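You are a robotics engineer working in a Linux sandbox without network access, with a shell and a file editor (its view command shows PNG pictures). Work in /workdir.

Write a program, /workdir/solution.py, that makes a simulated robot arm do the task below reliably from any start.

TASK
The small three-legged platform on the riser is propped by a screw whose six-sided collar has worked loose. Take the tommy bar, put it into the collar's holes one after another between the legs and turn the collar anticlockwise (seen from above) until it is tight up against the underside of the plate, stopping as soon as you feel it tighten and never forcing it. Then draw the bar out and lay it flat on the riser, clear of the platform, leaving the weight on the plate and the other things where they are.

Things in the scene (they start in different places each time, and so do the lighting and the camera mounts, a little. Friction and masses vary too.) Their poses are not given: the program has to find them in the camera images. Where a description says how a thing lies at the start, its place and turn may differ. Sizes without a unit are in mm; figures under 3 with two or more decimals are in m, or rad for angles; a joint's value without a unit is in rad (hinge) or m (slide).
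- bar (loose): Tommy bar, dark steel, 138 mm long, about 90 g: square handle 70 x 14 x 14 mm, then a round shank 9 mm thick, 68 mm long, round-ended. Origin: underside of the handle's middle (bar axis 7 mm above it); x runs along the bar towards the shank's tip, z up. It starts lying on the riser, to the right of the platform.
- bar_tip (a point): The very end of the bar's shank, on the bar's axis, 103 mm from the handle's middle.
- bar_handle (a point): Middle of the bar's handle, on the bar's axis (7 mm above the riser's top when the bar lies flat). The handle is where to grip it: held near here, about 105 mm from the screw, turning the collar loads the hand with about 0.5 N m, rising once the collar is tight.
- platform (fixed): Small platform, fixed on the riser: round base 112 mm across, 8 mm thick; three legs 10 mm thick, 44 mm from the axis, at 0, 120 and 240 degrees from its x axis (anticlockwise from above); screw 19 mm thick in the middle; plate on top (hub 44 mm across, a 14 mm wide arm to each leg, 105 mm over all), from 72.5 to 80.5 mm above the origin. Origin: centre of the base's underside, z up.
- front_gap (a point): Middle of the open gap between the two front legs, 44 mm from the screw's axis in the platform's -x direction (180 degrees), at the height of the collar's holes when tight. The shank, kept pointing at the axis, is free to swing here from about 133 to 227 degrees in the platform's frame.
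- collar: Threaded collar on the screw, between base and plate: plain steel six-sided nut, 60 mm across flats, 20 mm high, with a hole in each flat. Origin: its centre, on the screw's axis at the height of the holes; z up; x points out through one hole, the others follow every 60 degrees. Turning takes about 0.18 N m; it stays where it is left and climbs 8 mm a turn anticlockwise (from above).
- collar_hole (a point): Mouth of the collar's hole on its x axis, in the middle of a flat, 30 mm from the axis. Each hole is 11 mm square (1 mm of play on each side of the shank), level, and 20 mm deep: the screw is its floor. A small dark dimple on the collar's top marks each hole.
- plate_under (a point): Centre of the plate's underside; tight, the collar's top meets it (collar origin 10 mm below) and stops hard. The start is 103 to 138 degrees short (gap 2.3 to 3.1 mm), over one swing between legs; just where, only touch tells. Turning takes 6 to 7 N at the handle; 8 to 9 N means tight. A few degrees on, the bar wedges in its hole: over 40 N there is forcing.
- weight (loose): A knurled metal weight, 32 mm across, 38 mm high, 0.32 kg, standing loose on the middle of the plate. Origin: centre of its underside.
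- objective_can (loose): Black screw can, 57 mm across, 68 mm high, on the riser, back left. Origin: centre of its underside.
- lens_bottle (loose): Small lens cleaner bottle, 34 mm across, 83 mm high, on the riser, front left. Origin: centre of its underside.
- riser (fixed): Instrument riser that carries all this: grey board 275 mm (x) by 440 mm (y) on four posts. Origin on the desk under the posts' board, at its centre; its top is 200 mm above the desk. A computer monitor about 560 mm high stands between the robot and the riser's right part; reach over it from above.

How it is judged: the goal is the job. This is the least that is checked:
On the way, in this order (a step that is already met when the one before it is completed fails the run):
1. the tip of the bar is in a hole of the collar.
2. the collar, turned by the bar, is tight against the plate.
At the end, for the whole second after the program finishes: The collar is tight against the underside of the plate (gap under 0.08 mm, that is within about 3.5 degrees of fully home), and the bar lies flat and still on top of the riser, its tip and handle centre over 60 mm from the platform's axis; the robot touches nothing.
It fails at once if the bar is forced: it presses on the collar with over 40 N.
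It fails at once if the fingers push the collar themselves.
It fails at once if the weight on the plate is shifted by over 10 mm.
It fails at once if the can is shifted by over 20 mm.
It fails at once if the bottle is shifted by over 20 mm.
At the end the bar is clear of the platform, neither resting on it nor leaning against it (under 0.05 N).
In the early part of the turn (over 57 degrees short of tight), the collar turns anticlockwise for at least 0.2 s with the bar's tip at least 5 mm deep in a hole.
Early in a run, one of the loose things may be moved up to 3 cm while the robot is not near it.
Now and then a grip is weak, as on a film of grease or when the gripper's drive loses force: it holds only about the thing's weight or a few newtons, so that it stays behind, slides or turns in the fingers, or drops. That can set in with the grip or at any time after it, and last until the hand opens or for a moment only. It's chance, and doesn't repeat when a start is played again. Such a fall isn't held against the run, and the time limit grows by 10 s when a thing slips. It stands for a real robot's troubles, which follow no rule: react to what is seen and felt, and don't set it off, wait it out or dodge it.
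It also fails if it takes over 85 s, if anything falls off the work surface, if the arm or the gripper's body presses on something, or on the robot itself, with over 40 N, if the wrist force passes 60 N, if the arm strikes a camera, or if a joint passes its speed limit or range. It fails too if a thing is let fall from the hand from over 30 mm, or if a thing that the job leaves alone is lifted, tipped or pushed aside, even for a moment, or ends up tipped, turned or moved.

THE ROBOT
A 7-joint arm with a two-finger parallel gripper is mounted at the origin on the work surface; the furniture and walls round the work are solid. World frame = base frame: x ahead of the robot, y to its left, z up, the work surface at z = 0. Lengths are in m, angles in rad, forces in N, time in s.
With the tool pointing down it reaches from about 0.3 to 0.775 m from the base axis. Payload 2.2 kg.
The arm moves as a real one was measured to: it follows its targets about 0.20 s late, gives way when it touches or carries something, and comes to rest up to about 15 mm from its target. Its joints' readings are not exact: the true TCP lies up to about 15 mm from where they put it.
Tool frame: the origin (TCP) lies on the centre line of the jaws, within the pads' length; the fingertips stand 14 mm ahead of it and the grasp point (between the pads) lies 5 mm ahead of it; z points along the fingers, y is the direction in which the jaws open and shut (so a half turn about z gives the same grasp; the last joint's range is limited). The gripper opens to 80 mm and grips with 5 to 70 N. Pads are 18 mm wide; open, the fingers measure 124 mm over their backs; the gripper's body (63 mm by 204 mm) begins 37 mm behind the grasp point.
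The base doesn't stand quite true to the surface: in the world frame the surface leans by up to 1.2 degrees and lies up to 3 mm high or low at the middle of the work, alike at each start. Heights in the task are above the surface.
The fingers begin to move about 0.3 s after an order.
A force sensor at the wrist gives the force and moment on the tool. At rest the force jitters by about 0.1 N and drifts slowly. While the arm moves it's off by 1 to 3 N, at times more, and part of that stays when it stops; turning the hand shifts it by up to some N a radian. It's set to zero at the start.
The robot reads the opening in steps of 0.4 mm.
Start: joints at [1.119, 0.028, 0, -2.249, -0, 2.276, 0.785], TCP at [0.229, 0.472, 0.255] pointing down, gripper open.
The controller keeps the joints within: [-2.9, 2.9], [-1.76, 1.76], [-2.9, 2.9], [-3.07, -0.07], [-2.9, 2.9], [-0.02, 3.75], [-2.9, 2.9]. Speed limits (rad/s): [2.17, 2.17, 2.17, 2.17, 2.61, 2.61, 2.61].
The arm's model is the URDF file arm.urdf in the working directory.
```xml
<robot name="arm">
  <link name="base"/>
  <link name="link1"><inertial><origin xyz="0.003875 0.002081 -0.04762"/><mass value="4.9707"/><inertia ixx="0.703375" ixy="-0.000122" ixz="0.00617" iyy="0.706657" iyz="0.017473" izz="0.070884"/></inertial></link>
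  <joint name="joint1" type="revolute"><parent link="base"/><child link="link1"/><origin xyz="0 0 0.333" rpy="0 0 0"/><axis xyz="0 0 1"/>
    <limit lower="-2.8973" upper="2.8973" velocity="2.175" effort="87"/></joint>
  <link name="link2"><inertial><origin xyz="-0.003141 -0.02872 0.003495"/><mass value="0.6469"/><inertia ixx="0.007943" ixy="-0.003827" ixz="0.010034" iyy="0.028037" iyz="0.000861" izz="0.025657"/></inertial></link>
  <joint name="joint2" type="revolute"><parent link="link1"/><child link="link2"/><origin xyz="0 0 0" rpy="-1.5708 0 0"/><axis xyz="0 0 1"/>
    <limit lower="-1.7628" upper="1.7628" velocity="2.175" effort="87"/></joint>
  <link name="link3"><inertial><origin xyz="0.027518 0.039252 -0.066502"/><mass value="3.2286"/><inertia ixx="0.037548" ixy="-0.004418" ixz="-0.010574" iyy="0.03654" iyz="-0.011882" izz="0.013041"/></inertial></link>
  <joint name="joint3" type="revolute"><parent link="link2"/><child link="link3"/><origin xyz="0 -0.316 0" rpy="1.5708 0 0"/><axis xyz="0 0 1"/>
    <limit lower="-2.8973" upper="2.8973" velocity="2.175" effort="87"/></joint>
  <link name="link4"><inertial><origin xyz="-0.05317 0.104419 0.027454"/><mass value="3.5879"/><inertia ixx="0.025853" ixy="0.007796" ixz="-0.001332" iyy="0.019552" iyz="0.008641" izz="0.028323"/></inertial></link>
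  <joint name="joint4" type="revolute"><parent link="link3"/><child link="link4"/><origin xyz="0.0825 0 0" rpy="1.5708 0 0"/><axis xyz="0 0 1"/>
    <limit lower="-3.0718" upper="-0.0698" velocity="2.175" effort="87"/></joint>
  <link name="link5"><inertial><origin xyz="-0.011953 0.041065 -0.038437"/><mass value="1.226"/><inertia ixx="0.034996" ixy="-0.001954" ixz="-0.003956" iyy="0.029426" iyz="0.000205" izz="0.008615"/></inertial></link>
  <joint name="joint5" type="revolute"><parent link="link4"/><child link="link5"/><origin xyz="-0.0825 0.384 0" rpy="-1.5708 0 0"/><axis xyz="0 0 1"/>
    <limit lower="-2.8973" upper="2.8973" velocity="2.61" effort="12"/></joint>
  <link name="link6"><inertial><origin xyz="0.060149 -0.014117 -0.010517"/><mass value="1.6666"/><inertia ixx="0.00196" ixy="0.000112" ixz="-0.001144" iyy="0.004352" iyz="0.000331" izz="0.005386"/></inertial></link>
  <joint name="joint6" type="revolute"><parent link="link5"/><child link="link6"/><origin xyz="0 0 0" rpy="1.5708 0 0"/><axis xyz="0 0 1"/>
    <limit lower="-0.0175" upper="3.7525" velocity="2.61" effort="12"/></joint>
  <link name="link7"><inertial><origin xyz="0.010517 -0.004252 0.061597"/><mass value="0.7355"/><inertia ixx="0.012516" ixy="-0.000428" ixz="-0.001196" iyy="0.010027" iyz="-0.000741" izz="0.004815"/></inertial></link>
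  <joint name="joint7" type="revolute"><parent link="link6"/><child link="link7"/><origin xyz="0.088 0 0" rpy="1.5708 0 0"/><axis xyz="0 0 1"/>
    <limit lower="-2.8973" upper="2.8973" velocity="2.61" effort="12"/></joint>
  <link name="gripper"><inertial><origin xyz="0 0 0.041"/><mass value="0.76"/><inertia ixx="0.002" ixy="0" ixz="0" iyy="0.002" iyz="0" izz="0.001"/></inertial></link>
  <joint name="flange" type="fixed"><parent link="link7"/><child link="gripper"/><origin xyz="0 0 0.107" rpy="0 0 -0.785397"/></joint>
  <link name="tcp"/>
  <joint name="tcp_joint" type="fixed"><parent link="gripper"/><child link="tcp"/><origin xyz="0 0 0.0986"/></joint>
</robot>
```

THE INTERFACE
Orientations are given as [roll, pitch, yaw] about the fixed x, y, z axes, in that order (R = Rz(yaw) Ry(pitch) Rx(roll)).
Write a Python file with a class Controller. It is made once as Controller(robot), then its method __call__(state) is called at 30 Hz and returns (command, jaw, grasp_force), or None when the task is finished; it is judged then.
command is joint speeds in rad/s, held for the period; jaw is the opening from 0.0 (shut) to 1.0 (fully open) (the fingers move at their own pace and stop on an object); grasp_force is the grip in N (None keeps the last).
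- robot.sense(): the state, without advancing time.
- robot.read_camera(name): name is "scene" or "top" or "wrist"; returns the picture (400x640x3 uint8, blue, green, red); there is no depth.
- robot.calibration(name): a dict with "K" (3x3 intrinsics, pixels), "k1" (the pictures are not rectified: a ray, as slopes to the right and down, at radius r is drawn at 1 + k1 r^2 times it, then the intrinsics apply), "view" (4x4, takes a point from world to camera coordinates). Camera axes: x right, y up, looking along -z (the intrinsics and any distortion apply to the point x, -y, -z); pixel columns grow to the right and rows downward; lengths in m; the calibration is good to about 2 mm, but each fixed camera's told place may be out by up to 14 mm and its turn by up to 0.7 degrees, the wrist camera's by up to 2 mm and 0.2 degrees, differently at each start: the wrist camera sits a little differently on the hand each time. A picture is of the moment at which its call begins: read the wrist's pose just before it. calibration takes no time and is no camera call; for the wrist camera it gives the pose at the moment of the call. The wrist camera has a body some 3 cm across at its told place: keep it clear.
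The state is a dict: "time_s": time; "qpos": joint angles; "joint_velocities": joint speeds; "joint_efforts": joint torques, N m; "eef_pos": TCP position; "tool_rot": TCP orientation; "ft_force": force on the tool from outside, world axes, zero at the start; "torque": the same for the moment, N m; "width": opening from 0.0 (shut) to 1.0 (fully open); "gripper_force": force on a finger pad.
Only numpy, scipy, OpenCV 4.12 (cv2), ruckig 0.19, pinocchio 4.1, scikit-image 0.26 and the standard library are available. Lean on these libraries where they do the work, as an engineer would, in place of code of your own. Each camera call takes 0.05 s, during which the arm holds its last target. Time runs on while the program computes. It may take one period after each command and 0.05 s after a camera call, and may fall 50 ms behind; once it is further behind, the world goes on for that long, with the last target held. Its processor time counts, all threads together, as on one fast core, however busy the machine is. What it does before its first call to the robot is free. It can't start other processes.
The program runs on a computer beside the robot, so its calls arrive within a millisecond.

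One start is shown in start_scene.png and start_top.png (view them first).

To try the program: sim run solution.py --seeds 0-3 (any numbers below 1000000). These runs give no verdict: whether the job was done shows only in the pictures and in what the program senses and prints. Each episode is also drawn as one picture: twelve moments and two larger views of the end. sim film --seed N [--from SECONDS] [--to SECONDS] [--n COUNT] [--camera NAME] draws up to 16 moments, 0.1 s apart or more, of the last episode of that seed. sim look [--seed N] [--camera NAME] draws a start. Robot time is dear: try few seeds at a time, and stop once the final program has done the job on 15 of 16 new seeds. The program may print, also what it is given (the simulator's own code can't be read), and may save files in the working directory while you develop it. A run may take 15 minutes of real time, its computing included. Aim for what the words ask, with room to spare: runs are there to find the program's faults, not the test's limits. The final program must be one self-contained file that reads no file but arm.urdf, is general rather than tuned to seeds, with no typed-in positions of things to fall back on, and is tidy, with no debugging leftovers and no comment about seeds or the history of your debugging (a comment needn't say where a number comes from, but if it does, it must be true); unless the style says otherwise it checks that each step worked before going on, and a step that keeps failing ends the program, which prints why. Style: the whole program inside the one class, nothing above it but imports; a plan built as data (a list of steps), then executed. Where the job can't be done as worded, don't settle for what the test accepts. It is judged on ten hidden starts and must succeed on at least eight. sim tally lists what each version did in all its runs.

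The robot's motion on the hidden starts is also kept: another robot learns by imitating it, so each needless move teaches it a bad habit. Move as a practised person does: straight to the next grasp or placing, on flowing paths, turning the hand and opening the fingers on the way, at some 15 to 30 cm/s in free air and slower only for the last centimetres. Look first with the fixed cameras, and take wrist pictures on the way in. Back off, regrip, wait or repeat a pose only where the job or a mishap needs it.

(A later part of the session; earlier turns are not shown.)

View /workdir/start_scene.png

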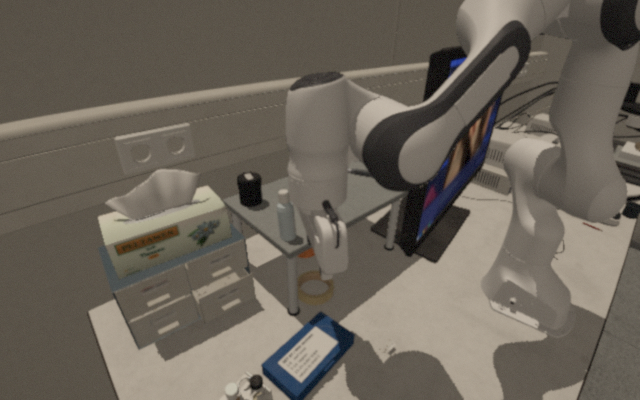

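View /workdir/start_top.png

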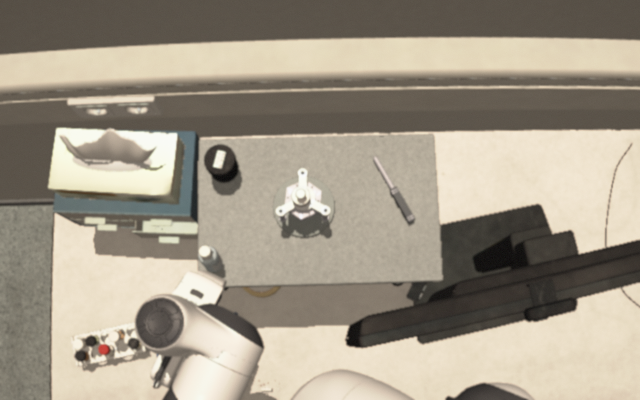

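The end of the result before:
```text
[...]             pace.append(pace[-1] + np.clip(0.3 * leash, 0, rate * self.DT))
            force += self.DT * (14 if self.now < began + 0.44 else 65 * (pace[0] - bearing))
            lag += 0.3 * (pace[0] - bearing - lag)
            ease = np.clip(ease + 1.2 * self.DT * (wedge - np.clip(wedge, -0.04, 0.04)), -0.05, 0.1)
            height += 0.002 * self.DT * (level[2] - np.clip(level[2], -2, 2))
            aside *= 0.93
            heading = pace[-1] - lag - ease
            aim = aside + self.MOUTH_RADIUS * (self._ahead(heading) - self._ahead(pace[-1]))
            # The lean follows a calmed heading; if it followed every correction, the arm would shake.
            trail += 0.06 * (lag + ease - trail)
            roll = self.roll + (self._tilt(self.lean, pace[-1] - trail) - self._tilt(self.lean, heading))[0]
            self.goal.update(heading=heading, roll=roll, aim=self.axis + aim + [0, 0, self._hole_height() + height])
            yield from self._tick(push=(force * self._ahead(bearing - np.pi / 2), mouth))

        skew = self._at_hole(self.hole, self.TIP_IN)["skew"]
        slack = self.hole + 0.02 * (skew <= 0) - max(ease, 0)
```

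```bash
cd /workdir && cat > dev/a76.py <<'E'
import pickle,time,numpy as np,pinocchio as pin
np.set_printoptions(precision=1,suppress=True,linewidth=220)
g={};exec(open('solution.py').read(),g);C=g['Controller']
log,pics,(wm,ta)=pickle.load(open('dev/runs/037.pkl','rb'));c=C(None);c.top_axis=ta;c.cal=log[-1]['cal'];c.duct=.11;c.monitor=np.array([.2133,.2135])-c.axis[:2],np.array([.141,-.99])
c.goal=dict(log[-1]['course'],hold=c._hold_at(.015))
def gaps(pose):
    c._monitor_room(pose);c._monitor_room(pose)
    end,way=c.monitor
    P=np.array([c.data.oMi[j].act(np.array(at,float))[:2] for j,at,_ in c.ARM_BALLS])
    al,ac=np.array([way,[-way[1],way[0]]])@(P-c.axis[:2]-end).T
    b=np.array([-al,np.abs(ac)-c.MONITOR_HALF])
    return 1e3*(np.linalg.norm(np.maximum(b,0),axis=0)+np.minimum(b.max(0),0)-[r for *_,r in c.ARM_BALLS])
for sh in ([-1.3,-1.55],[-1.3,-1.7],[-1.0,-1.55],[-1.6,-1.55]):
  c.SHOULDER_OUT=np.array(sh);print(sh)
  for lean in (0,15,26,35,44):
    c.skew,c.roll,c.lean,c.lean_from=np.radians([0,0,lean,-25])
    G=np.array([np.minimum(gaps(c._pose({**c.goal,**c._at_hole(np.radians(h),.04)})),gaps(c._pose({**c.goal,**c._at_hole(np.radians(h+5),.013)}))) for h in (-27,-15,0,10,20,27,33)])
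    print(lean,G.min(1),G.argmin(1),np.round(c.posture,2).tolist())
E
python -m dev.a76
```

```text
[-1.3, -1.55]
0 [ 21.5   0.7 -15.  -14.5  -9.5  -3.6   2.9] [3 3 3 3 3 3 3] [-1.27, -1.55, 1.2, -2.41, 1.28, 1.34, -0.46]
15 [ 21.5   6.2  -1.1 -10.1 -22.8 -26.3 -25.2] [3 3 3 3 3 3 3] [-1.09, -1.57, 1.26, -2.49, 1.21, 1.62, -0.35]
26 [ 21.5  10.4  14.2   8.  -11.4 -28.6 -40.8] [3 3 3 3 3 3 3] [-0.98, -1.58, 1.32, -2.53, 1.14, 1.82, -0.25]
35 [ 21.5  13.9  27.7  24.8   3.8 -16.3 -32.6] [3 3 3 3 3 3 3] [-0.9, -1.58, 1.39, -2.57, 1.07, 1.97, -0.15]
44 [ 21.5  18.6  46.8  48.1  23.5   2.  -15.6] [3 3 3 3 3 3 3] [-0.85, -1.57, 1.44, -2.56, 0.92, 2.07, -0.07]
[-1.3, -1.7]
0 [ 23.4   2.7 -13.4 -13.1  -7.9  -1.9   4.7] [3 3 3 3 3 3 3] [-1.33, -1.7, 1.17, -2.41, 1.35, 1.21, -0.49]
15 [ 23.4   8.6   2.2  -6.4 -19.6 -24.4 -23.4] [3 3 3 3 3 3 3] [-1.14, -1.72, 1.23, -2.48, 1.29, 1.49, -0.38]
26 [ 23.4  13.   18.4  12.9  -6.5 -24.  -36.9] [3 3 3 3 3 3 3] [-1.02, -1.73, 1.3, -2.52, 1.23, 1.69, -0.29]
35 [ 23.4  16.6  32.5  30.1   9.1 -11.4 -28.1] [3 3 3 3 3 3 3] [-0.93, -1.73, 1.37, -2.55, 1.17, 1.85, -0.21]
44 [ 23.4  21.5  52.   53.7  28.8   7.4 -10.5] [3 3 3 3 3 3 3] [-0.88, -1.72, 1.43, -2.55, 1.03, 1.95, -0.14]
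[-1.0, -1.55]
0 [ 21.    0.  -15.5 -14.9 -10.   -4.1   2.4] [3 3 3 3 3 3 3] [-1.25, -1.52, 1.21, -2.42, 1.26, 1.38, -0.45]
15 [ 21.    5.5  -2.  -11.  -23.6 -26.8 -25.7] [3 3 3 3 3 3 3] [-1.08, -1.54, 1.26, -2.49, 1.19, 1.65, -0.34]
26 [ 21.    9.7  13.1   6.9 -12.4 -29.6 -41.6] [3 3 3 3 3 3 3] [-0.97, -1.55, 1.33, -2.54, 1.13, 1.84, -0.24]
35 [ 21.   13.1  26.6  23.8   2.9 -17.1 -33.4] [3 3 3 3 3 3 3] [-0.89, -1.56, 1.39, -2.57, 1.06, 1.99, -0.14]
44 [ 21.   17.8  45.7  47.2  22.8   1.4 -16.3] [3 3 3 3 3 3 3] [-0.85, -1.56, 1.44, -2.56, 0.91, 2.08, -0.06]
[-1.6, -1.55]
0 [ 22.1   1.3 -14.5 -14.1  -9.   -3.1   3.4] [3 3 3 3 3 3 3] [-1.29, -1.59, 1.2, -2.41, 1.3, 1.31, -0.47]
15 [ 22.1   6.9  -0.2  -9.1 -22.  -25.9 -24.8] [3 3 3 3 3 3 3] [-1.1, -1.61, 1.25, -2.48, 1.23, 1.59, -0.36]
26 [ 22.1  11.2  15.3   9.1 -10.3 -27.6 -40. ] [3 3 3 3 3 3 3] [-0.98, -1.61, 1.32, -2.53, 1.16, 1.79, -0.26]
35 [ 22.1  14.7  28.8  25.8   4.7 -15.5 -31.9] [3 3 3 3 3 3 3] [-0.9, -1.6, 1.39, -2.57, 1.09, 1.96, -0.16]
44 [ 22.1  19.4  48.   49.1  24.2   2.7 -15. ] [3 3 3 3 3 3 3] [-0.86, -1.59, 1.44, -2.56, 0.94, 2.06, -0.07]
```

```bash
cd /workdir && cp solution.py dev/v28_unrun.py && cp dev/v26.py solution.py && sed -n 180,455p solution.py
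```

```bash
cd /workdir && sed -n 785,882p dev/v26.py; sim tally | tail -3
```

```text

        def at(image, along, across=0.0):
            return np.roll(image, (-round(across / step), -round(along / step)), (0, 1))

        for heading in np.radians(np.arange(0, 180, 5)):
            image, seen, to_work = self._plan_view(view, centre, (reach + 0.09, reach + 0.02), step, heading)
            patch = cv2.blur(image, (11, 5))
            valley = np.minimum(at(patch, 0, 0.014), at(patch, 0, -0.014)) - patch
            parts = np.array([at(valley, along) for along in (-0.024, 0, 0.024)])
            ends = np.minimum(at(patch, 0.046), at(patch, -0.046)) - cv2.blur(image, (33, 5))
            handle = (parts.min(axis=0) + parts.mean(axis=0) + ends) / 3
            slope = cv2.Sobel(cv2.blur(image, (13, 1)), -1, 0, 1, ksize=1)
            line = np.minimum(cv2.blur(np.clip(slope, 0, 0.15), (1, 7)), cv2.blur(np.clip(-slope, 0, 0.15), (1, 7)))
            for way in (1, -1):
                shank = np.minimum(at(line, way * 0.054), at(line, way * 0.086))
                score = ((handle + 8 * shank) * (handle > 0.1) * (seen > 0))[10:-10, 45:-45] * within
                row, col = np.unravel_index(score.argmax(), score.shape)
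                if score[row, col] > best[0]:
                    best = score[row, col], (to_work(col + 45, row + 10), self._wrap(heading + np.pi * (way < 0)))
        return best[1]

    def _find_stripes(self, view, tip_from_work, end, along, across):
        """The middle of the two light stripes round the handle's front (end 1), rear (-1) or either (0).

        The search reaches along and across from where a bar with its tip at that frame would have them on its top
        face. Returns how far they are from there, or None.
        """
        step = 0.00025
        expected = np.array([end * self.HANDLE_TO_STRIPES - self.HANDLE_TO_TIP, 0, self.BAR_HALF])
        image, seen, to_bar = self._plan_view(view._replace(from_work=view.from_work * tip_from_work), expected,
                                              (along + 0.005, across + 0.009), step)
        image = cv2.blur(image, (3, 3))
        ridge = image - np.maximum(np.roll(image, 8, 1), np.roll(image, -8, 1))
        pair = np.clip(np.minimum(np.roll(ridge, 8, 1), np.roll(ridge, -8, 1)), 0, None) * (seen > 0)
        score = cv2.blur(np.minimum(pair, 0.15), (3, 55), borderType=cv2.BORDER_CONSTANT)[:, 20:-20]
        row, col = np.unravel_index(score.argmax(), score.shape)
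        if score[row, col] < 0.05:
            return None
        rows, cols = np.arange(max(row - 36, 0), min(row + 37, len(pair))), col + np.arange(15, 26)
        found = pair[np.ix_(rows, cols)]
        width = np.clip(found.max(axis=1) / max(np.median(found.max(axis=1)), 0.01) - 0.35, 0, 0.2)
        return to_bar(np.average(cols, weights=found.sum(axis=0)), np.average(rows, weights=width)) - expected

    def _find_monitor(self, view):
        """The left end and the direction of the monitor's middle line, at the height of the wrist.

        The monitor is the blackest thing to the right. Its face is followed from there, as glare may lighten the end.
        """
        centre = self._under_camera(view, self.RISER_TOP + 0.25)
        image, seen, to_work = self._plan_view(view, centre - [0, 0.25, 0], (0.25, 0.15), 0.002)
        image = cv2.GaussianBlur(image, (0, 0), 1)
        black = np.percentile(image[seen > 0], 8)
        mask = cv2.morphologyEx(np.uint8((image < black + 0.5) & (seen > 0)), cv2.MORPH_OPEN, np.ones((9, 9)))
        labels = cv2.connectedComponents(mask)[1]
        darkness = np.bincount(labels.ravel(), np.maximum(black + 0.3 - image, 0).ravel())
        mask = labels == 1 + darkness[1:].argmax()
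        rows = np.nonzero(mask.any(axis=1))[0]
        face = to_work(mask.argmax(axis=1)[rows], rows)
        slope, x = siegelslopes(face[:, 0], face[:, 1] - centre[1] + 0.1)

        image, _, to_work = self._plan_view(view, np.r_[x, centre[1] - 0.1, centre[2]], (0.2, 0.034), 0.002,
                                            np.arctan2(1, slope))
        image = cv2.medianBlur(image, 5)
        body = np.median(image[2:10], axis=0)
        end = 99 + np.argmax(body[100:] > np.maximum.accumulate(body[94:-6]) + 0.25)
        cols = np.arange(end - 95, end - 17)
        face = to_work(cols, 7 + np.argmax(image[8:, cols] > body[cols] + 0.3, axis=0))
        left = to_work(end, 6)[1] - 0.01
        slope, x = np.polyfit(face[:, 1] - left, face[:, 0], 1)
        way = -np.array([slope, 1]) / np.hypot(slope, 1)
        return np.array([x, left]) + self.MONITOR_HALF * np.array([-way[1], way[0]]), way

    def _find_duct(self, view, behind):
        """The x of the cable duct's face; the duct's top shows as a light band that ends sharply at the wall."""
        centre = np.r_[behind[0] + 0.19, behind[1], self.RISER_TOP + self.DUCT_TOP]
        image, _, to_work = self._plan_view(view, centre, (0.16, 0.04), 0.002)
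        profile = np.median(image, axis=0)
        band = np.minimum(np.roll(profile, 3), np.roll(profile, 15))
        wall = 40 + (band - np.maximum(np.roll(profile, -3), np.roll(profile, 35)))[40:-10].argmax()
        wall += np.gradient(profile)[wall - 5:wall + 6].argmin() - 5
        return to_work(wall, 0)[0] - self.DUCT_DEPTH

    @staticmethod
    def _round_about(image, radius):
        """For each pixel, the image's values at sixteen points on a circle about it."""
        offsets = radius * np.exp(-2j * np.pi * np.arange(16) / 16)
        return np.array([np.roll(image, (round(offset.imag), round(offset.real)), (0, 1)) for offset in offsets])

    @staticmethod
    def _peak(score, least, to_work):
        """The place of the score's highest hill, or None if it is not as high as least."""
        if score.max() < least:
            return None
        hills = cv2.connectedComponents(np.uint8(score > 0.85 * score.max()))[1]
        rows, cols = np.nonzero(hills == hills.flat[score.argmax()])
        return to_work(cols.mean(), rows.mean())[:2]

    def _find_can(self, view, near, half):
        """The can, as a disc that is black all round, with a light label in it and lighter ground about it."""
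        image, _, to_work = self._plan_view(view, np.r_[near, self.RISER_TOP + 0.066], half + 0.04, 0.002)
        rim, ground = (np.sort(self._round_about(image, radius), axis=0) for radius in (12, 19))
        score = np.minimum(cv2.blur(image, (7, 7)), ground[10]) - rim[-4:].mean(axis=0)
        return self._peak(np.pad(score[20:-20, 20:-20], 20), 0.35, to_work)

    def _find_bottle(self, view, near, half, others):
        """The bottle, by its evenly white, round cap; others are the places and radii of things that it is not."""
        image, _, to_work = self._plan_view(view, np.r_[near, self.RISER_TOP + self.BOTTLE_CAP], half + 0.013, 0.001)
        cap = self._round_about(image, 6.5)
        edge = np.clip((cap - self._round_about(image, 12)) / 0.1, -1, 1).mean(axis=0)
        score = edge - 4 * np.abs(cap - image).mean(axis=0)
        places = to_work(*np.indices(score.shape)[::-1])[..., :2]
        for place, radius in others:
            score[np.linalg.norm(places - place, axis=-1) < radius] = 0
        return self._peak(np.pad(score[13:-13, 13:-13], 13), 0.78, to_work)

    @staticmethod
    def _under_camera(view, height):
        camera = view.from_work.inverse()
        return camera.translation + camera.rotation[:, 2] * (height - camera.translation[2]) / camera.rotation[2, 2]

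    @staticmethod
    def _ahead(heading):
        return np.array([np.cos(heading), np.sin(heading), 0.0])

    @staticmethod
    def _wrap(angle, period=2 * np.pi):
        return (angle + period / 2) % period - period / 2

    # ------------------------------------------------------------------ calibration by the platform

    @property
    def axis(self):
        """Where the screw's axis meets the riser's top."""
        return self.cal[self.PLATFORM]

    def _level(self, cal):
        """The work frame from the world frame: a small turn about the platform."""
        turn = pin.exp3(np.r_[cal[self.LEAN], 0])
        return pin.SE3(turn, self.top_axis - turn @ self.top_axis)

    def _hand(self, q, cal):
        """The true pose of the TCP for the joint readings q."""
        pin.forwardKinematics(self.model, self.data, q + cal[self.OFFSETS])
        return self._level(cal) * pin.updateFramePlacement(self.model, self.data, self.tcp)

    def _wrist_from_work(self, cal):
        q = self.state["qpos"] - cal[self.AGE] * self.state["joint_velocities"]
        return (self._hand(q, cal) * pin.exp6(cal[self.MOUNT]) * self.wrist_mount).inverse()

    def _told_pose(self, name):
        return pin.SE3(np.diag([1.0, -1, -1, 1]) @ self.robot.calibration(name)["view"])

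    def _leg_heads(self, cal):
        angles = cal[self.YAW] + np.radians([0, 120, 240])
        return cal[self.PLATFORM] + [0, 0, self.PLATE_TOP] + self.LEG_RADIUS * np.array([*map(self._ahead, angles)])

    def _look(self):
        """A wrist picture, taken without stopping."""
        yield from self._tick(lead=0.035)
        self.state = self.robot.sense()
        return self._picture("wrist", self._wrist_from_work(self.cal))

    def _fit(self, sightings):
        """The calibration that best explains the sightings, in spreads from the prior, and the last one's own age.

        Each picture may be a little older or younger than the rest, and screw heads that fit badly count for little.
        """
        jitter = 0.3
        own_ages = block_diag(*(jitter * s.jacobian[:, [self.AGE]] for s in sightings))
        matrix = np.c_[np.vstack([s.jacobian for s in sightings]), own_ages]
        wanted = np.concatenate([s.wanted for s in sightings])
        weights = np.ones(len(wanted))
        for _ in range(6):
            weighted = matrix.T * weights
            x = np.linalg.solve(weighted @ matrix + np.eye(matrix.shape[1]), weighted @ wanted)
            weights = np.repeat(1 / (1 + ((matrix @ x - wanted).reshape(-1, 2) ** 2).sum(axis=1) / 3), 2)
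        return x[:len(self.cal)], (x[self.AGE] + jitter * x[-1]) * self.SPREAD[self.AGE] + self.prior[self.AGE]

    def _calibrate(self, view):
        """Refines the calibration by the screw heads on the platform's legs.

        Returns the view with its pose corrected, or None if no screw heads are in it.
        """
        plate = self.axis + [0, 0, self.PLATE_TOP]
        heads = self._leg_heads(self.cal)
        if not self.sightings:
            found = self._find_legs(view, plate, 0.09, 0.0005)
            if found is None:
                return None
            heads += found[0] - plate
        spots = self._spots(view, heads.mean(axis=0), 0.06, 0.0005, 0.0053, 0.2)[0]
        gaps = np.linalg.norm(heads[:, None] - spots, axis=2)
        legs, nearest = np.nonzero(gaps < (0.004 if len(self.sightings) > 1 else 0.007))
        if len(set(legs)) != len(legs) or len(legs) < (1 if len(self.sightings) > 2 else 2):
            return None
        pixels = self._project(view, spots[nearest])

        def misfit(x):
            cal = self.prior + self.SPREAD * x
            moved = view._replace(from_work=self._wrist_from_work(cal))
            return (self._project(moved, self._leg_heads(cal)[legs]) - pixels).ravel()

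        x = (self.cal - self.prior) / self.SPREAD
        for _ in range(2):
            jacobian = approx_fprime(x, misfit, 1e-4)
            blur = np.abs(jacobian[:, self.AGE]).max() * self.cal[self.AGE] / self.SPREAD[self.AGE]
            noise = np.hypot(0.25, 0.15 * blur)
            sighting = self.Sighting(jacobian / noise, (jacobian @ x - misfit(x)) / noise)
            x, age = self._fit([*self.sightings, sighting])
        self.sightings.append(sighting)
        self.cal = self.prior + self.SPREAD * x
        return view._replace(from_work=self._wrist_from_work(np.r_[self.cal[:self.AGE], age]))

    def _hole_height(self):
        return self.HOLE_HEIGHT - self.RISE_PER_RAD * max((self.LEAST_TURN + self.MOST_TURN) / 2 - self.turned, 0)

    def _find_dimples(self, view):
        """The bearings of the dimples on the collar's top."""
        top = self.axis + [0, 0, self._hole_height() + 0.0103]
        spots, _ = self._spots(view, top, 0.033, 0.0003, 0.0025, 0.2)
        arms = (spots - top) @ [1, 1j, 0]
        return np.angle(arms[np.abs(np.abs(arms) - self.DIMPLE_RADIUS) < 0.001])

    def _holes(self):
        """The bearing of one of the holes, from the dimples that agree best, or None."""
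        if not self.dimples:
            return None
        apart = self._wrap(np.subtract.outer(self.dimples, self.dimples), self.HOLE_STEP)
        agree = np.abs(apart) < np.radians(2.5)
        best = agree.sum(axis=1).argmax()
        return self.dimples[best] - np.median(apart[best, agree[best]])

    def _note_hole(self, heading):
        """Takes note that the hole in use now has this heading."""
        self.turned += heading - self.hole
        self.hole, self.dimples = heading, [heading]

    def _watch_platform(self, within=np.radians(11)):
        """A wrist picture that refines the calibration and the holes' bearings, the one in use by at most within."""
        view = yield from self._look()
        view = self._calibrate(view) or view
        if self.sightings:
            dimples = self._find_dimples(view)
            if self.hole is None:
                self.dimples += list(dimples)
            else:
                offs = self._wrap(dimples - self.hole, self.HOLE_STEP)
                self._note_hole(self.hole + min(offs[np.abs(offs) < within], key=abs, default=0.0))
        return view

    # ------------------------------------------------------------------ motion

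    @property
    def now(self):
        return self.state["time_s"]

    @property
    def width(self):
        return 0.08 * self.state["width"]

    def _move(self, duration, delay=0.0, **goal):
        """Adds a smooth stroke of the named coordinates to those under way; returns the time at which it ends."""
        for name, value in goal.items():
            self.strokes.append((name, value - self.goal[name], self.now + delay, duration))
            self.goal[name] = value
        return self.now + delay + duration

    def _course(self, later=0.0):
        """The coordinates at this moment, or that much later."""
        self.strokes = [stroke for stroke in self.strokes if stroke[2] + stroke[3] > self.now]
        course = dict(self.goal)
        for name, change, start, duration in self.strokes:
            u = min(max(self.now + later - start, 0) / duration, 1)
            course[name] = course[name] - change * (1 - self._smooth(u))
        return course
```

```text
        self._check_seen()

    def _check_seen(self):
        if len(self.sightings) < 2 or self._holes() is None:
            raise self.Mishap("the wrist camera has not made out the platform and the collar")

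    def _tip_frame(self, middle, heading):
        return pin.SE3(pin.rpy.rpyToMatrix(0, 0, heading), middle + self.HANDLE_TO_TIP * self._ahead(heading))

    def _bar_by_stripes(self, view, middle, heading):
        """The pose of a bar that lies flat close to this one, or None.

        It follows from the stripes on the handle, whose spacing also tells their distance from the camera.
        """
        camera = view.from_work.inverse().translation
        for reach in (0.012, 0.004):
            frame = self._tip_frame(middle, heading)
            shifts = [self._find_stripes(view, frame, end, reach, 0.8 * reach) for end in (1, -1)]
            if any(shift is None for shift in shifts):
                return None
            front, rear = (middle + frame.rotation @ (shift + [end * self.HANDLE_TO_STRIPES, 0, self.BAR_HALF])
                           for shift, end in zip(shifts, (1, -1)))
            scale = 2 * self.HANDLE_TO_STRIPES / max(np.linalg.norm(front - rear), 0.01)
            ray = (front + rear) / 2 - camera
            excess = camera[2] + scale * ray[2] - self.axis[2] - 2 * self.BAR_HALF
            if abs(excess) > 0.012:
                return None
            top = self.axis[2] + 2 * self.BAR_HALF + np.clip(excess / 2, -0.0007, 0.002)
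            middle = camera + ray * (top - camera[2]) / ray[2] - [0, 0, self.BAR_HALF]
            heading = np.angle((front - rear) @ [1, 1j, 0])
        return middle - self.axis, heading

    def _see_bar(self, view, reach=0.045, turn=30):
        """Looks for the lying bar within reach and turn degrees of its last pose; tells whether it is found."""
        centre = self._raised(self.axis + self.bar[0], self.BAR_HALF)
        for heading in self.bar[1] + np.radians(sorted(range(-turn, turn + 1, 10), key=abs)):
            frame = self._tip_frame(centre, heading)
            shift = self._find_stripes(view, frame, 0, reach, reach)
            if shift is None:
                continue
            for end in (1, -1):
                middle = centre + frame.rotation @ (shift - [end * self.HANDLE_TO_STRIPES, 0, 0])
                pose = self._bar_by_stripes(view, middle, heading)
                if pose is not None:
                    self.bar = pose
                    return True
        return False

    def _reach(self):
        """Comes down astride the handle, looking at it on the way."""
        yield from self._until(self.arrival - 0.7)
        seen = self._see_bar((yield from self._look()))
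        grasp, self.opening = self._choose_place(self.bar)
        rest = 0.6 + np.linalg.norm((grasp["aim"] - self.goal["aim"])[:2]) / 0.1
        self._move(rest, **{**grasp, "aim": np.r_[grasp["aim"][:2], self.goal["aim"][2]]}, arm=self.cal[:9])
        end = self._move(1.5, max(rest - 0.8, 0), aim=grasp["aim"])
        yield from self._until(end - 0.85)
        if not self._see_bar((yield from self._look())) and not seen:
            self._brake()
            yield from self._until(self.now + 0.4)
            if not self._see_bar((yield from self._look())):
                raise self.Mishap("the bar is not where it was seen")
        grasp, self.opening = self._choose_place(self.bar)
        if np.linalg.norm(grasp["aim"] - self.goal["aim"]) > 0.01:
            self._brake()
            self._move(0.7, **{**grasp, "aim": np.r_[grasp["aim"][:2], self.goal["aim"][2]]})
            end = self._move(1.0, 0.4, aim=grasp["aim"])
        self._move(0.6, **grasp)
        yield from self._until(end - 0.25)
        self.opening = 0.0
        if self.home is None:
            self.home = self.bar
            yield from self._until(end + 0.1)
            self._see_loose_things(self._picture("top", self._told_pose("top")))
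            yield from self._tick()
            self._choose_swing()

    def _grip(self):
        """Grips the handle and measures where it has come to lie in the hand."""
        self.opening, self.grip_force, ordered = 0.0, self.GRIP_FORCE, self.now
        while self.state["gripper_force"] < 0.8 * self.GRIP_FORCE or self.width > 0.017:
            if self.width < self.EMPTY:
                raise self.Mishap("the fingers have closed on nothing")
            if self.now > ordered + 1.3:
                raise self.Slip("the fingers do not grip the handle firmly")
            yield from self._tick()
        yield from self._tick()
        if self.state["gripper_force"] < 0.995 * self.GRIP_FORCE:
            # Friction bears a part of the grip: the bar is caught a little askew, and settles if the grip is eased.
            for force in (self.LIGHT_GRIP, self.GRIP_FORCE):
                self.grip_force = force
                yield from self._until(self.now + 0.15)
        view = yield from self._look()
        meant, tip = self._pose(self.goal) * self._held(self.goal["hold"]), self._tip()
        askew = np.cross(meant.rotation[:, 0], tip.rotation[:, 0])[2]
        frame = pin.SE3(pin.rpy.rpyToMatrix(0, 0, askew) @ meant.rotation, meant.translation)
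        shift = self._find_stripes(view, frame, 1, 0.02, 0.004)
        if shift is None or self.width < self.EMPTY:
version 25, dev/trial.py: 2 runs, on seeds 2001,2006; peak wrist force 15 N, highest fall 0 mm, largest shift of a thing to be left alone 0 mm
version 26, solution.py as it stands: 16 runs, on seeds 3000-3015; peak wrist force 11 N, highest fall 0 mm, largest shift of a thing to be left alone 0 mm
version 27, dev/trial.py: 1 runs, on seeds 3014; peak wrist force 2 N, highest fall 0 mm, largest shift of a thing to be left alone 0 mm
```

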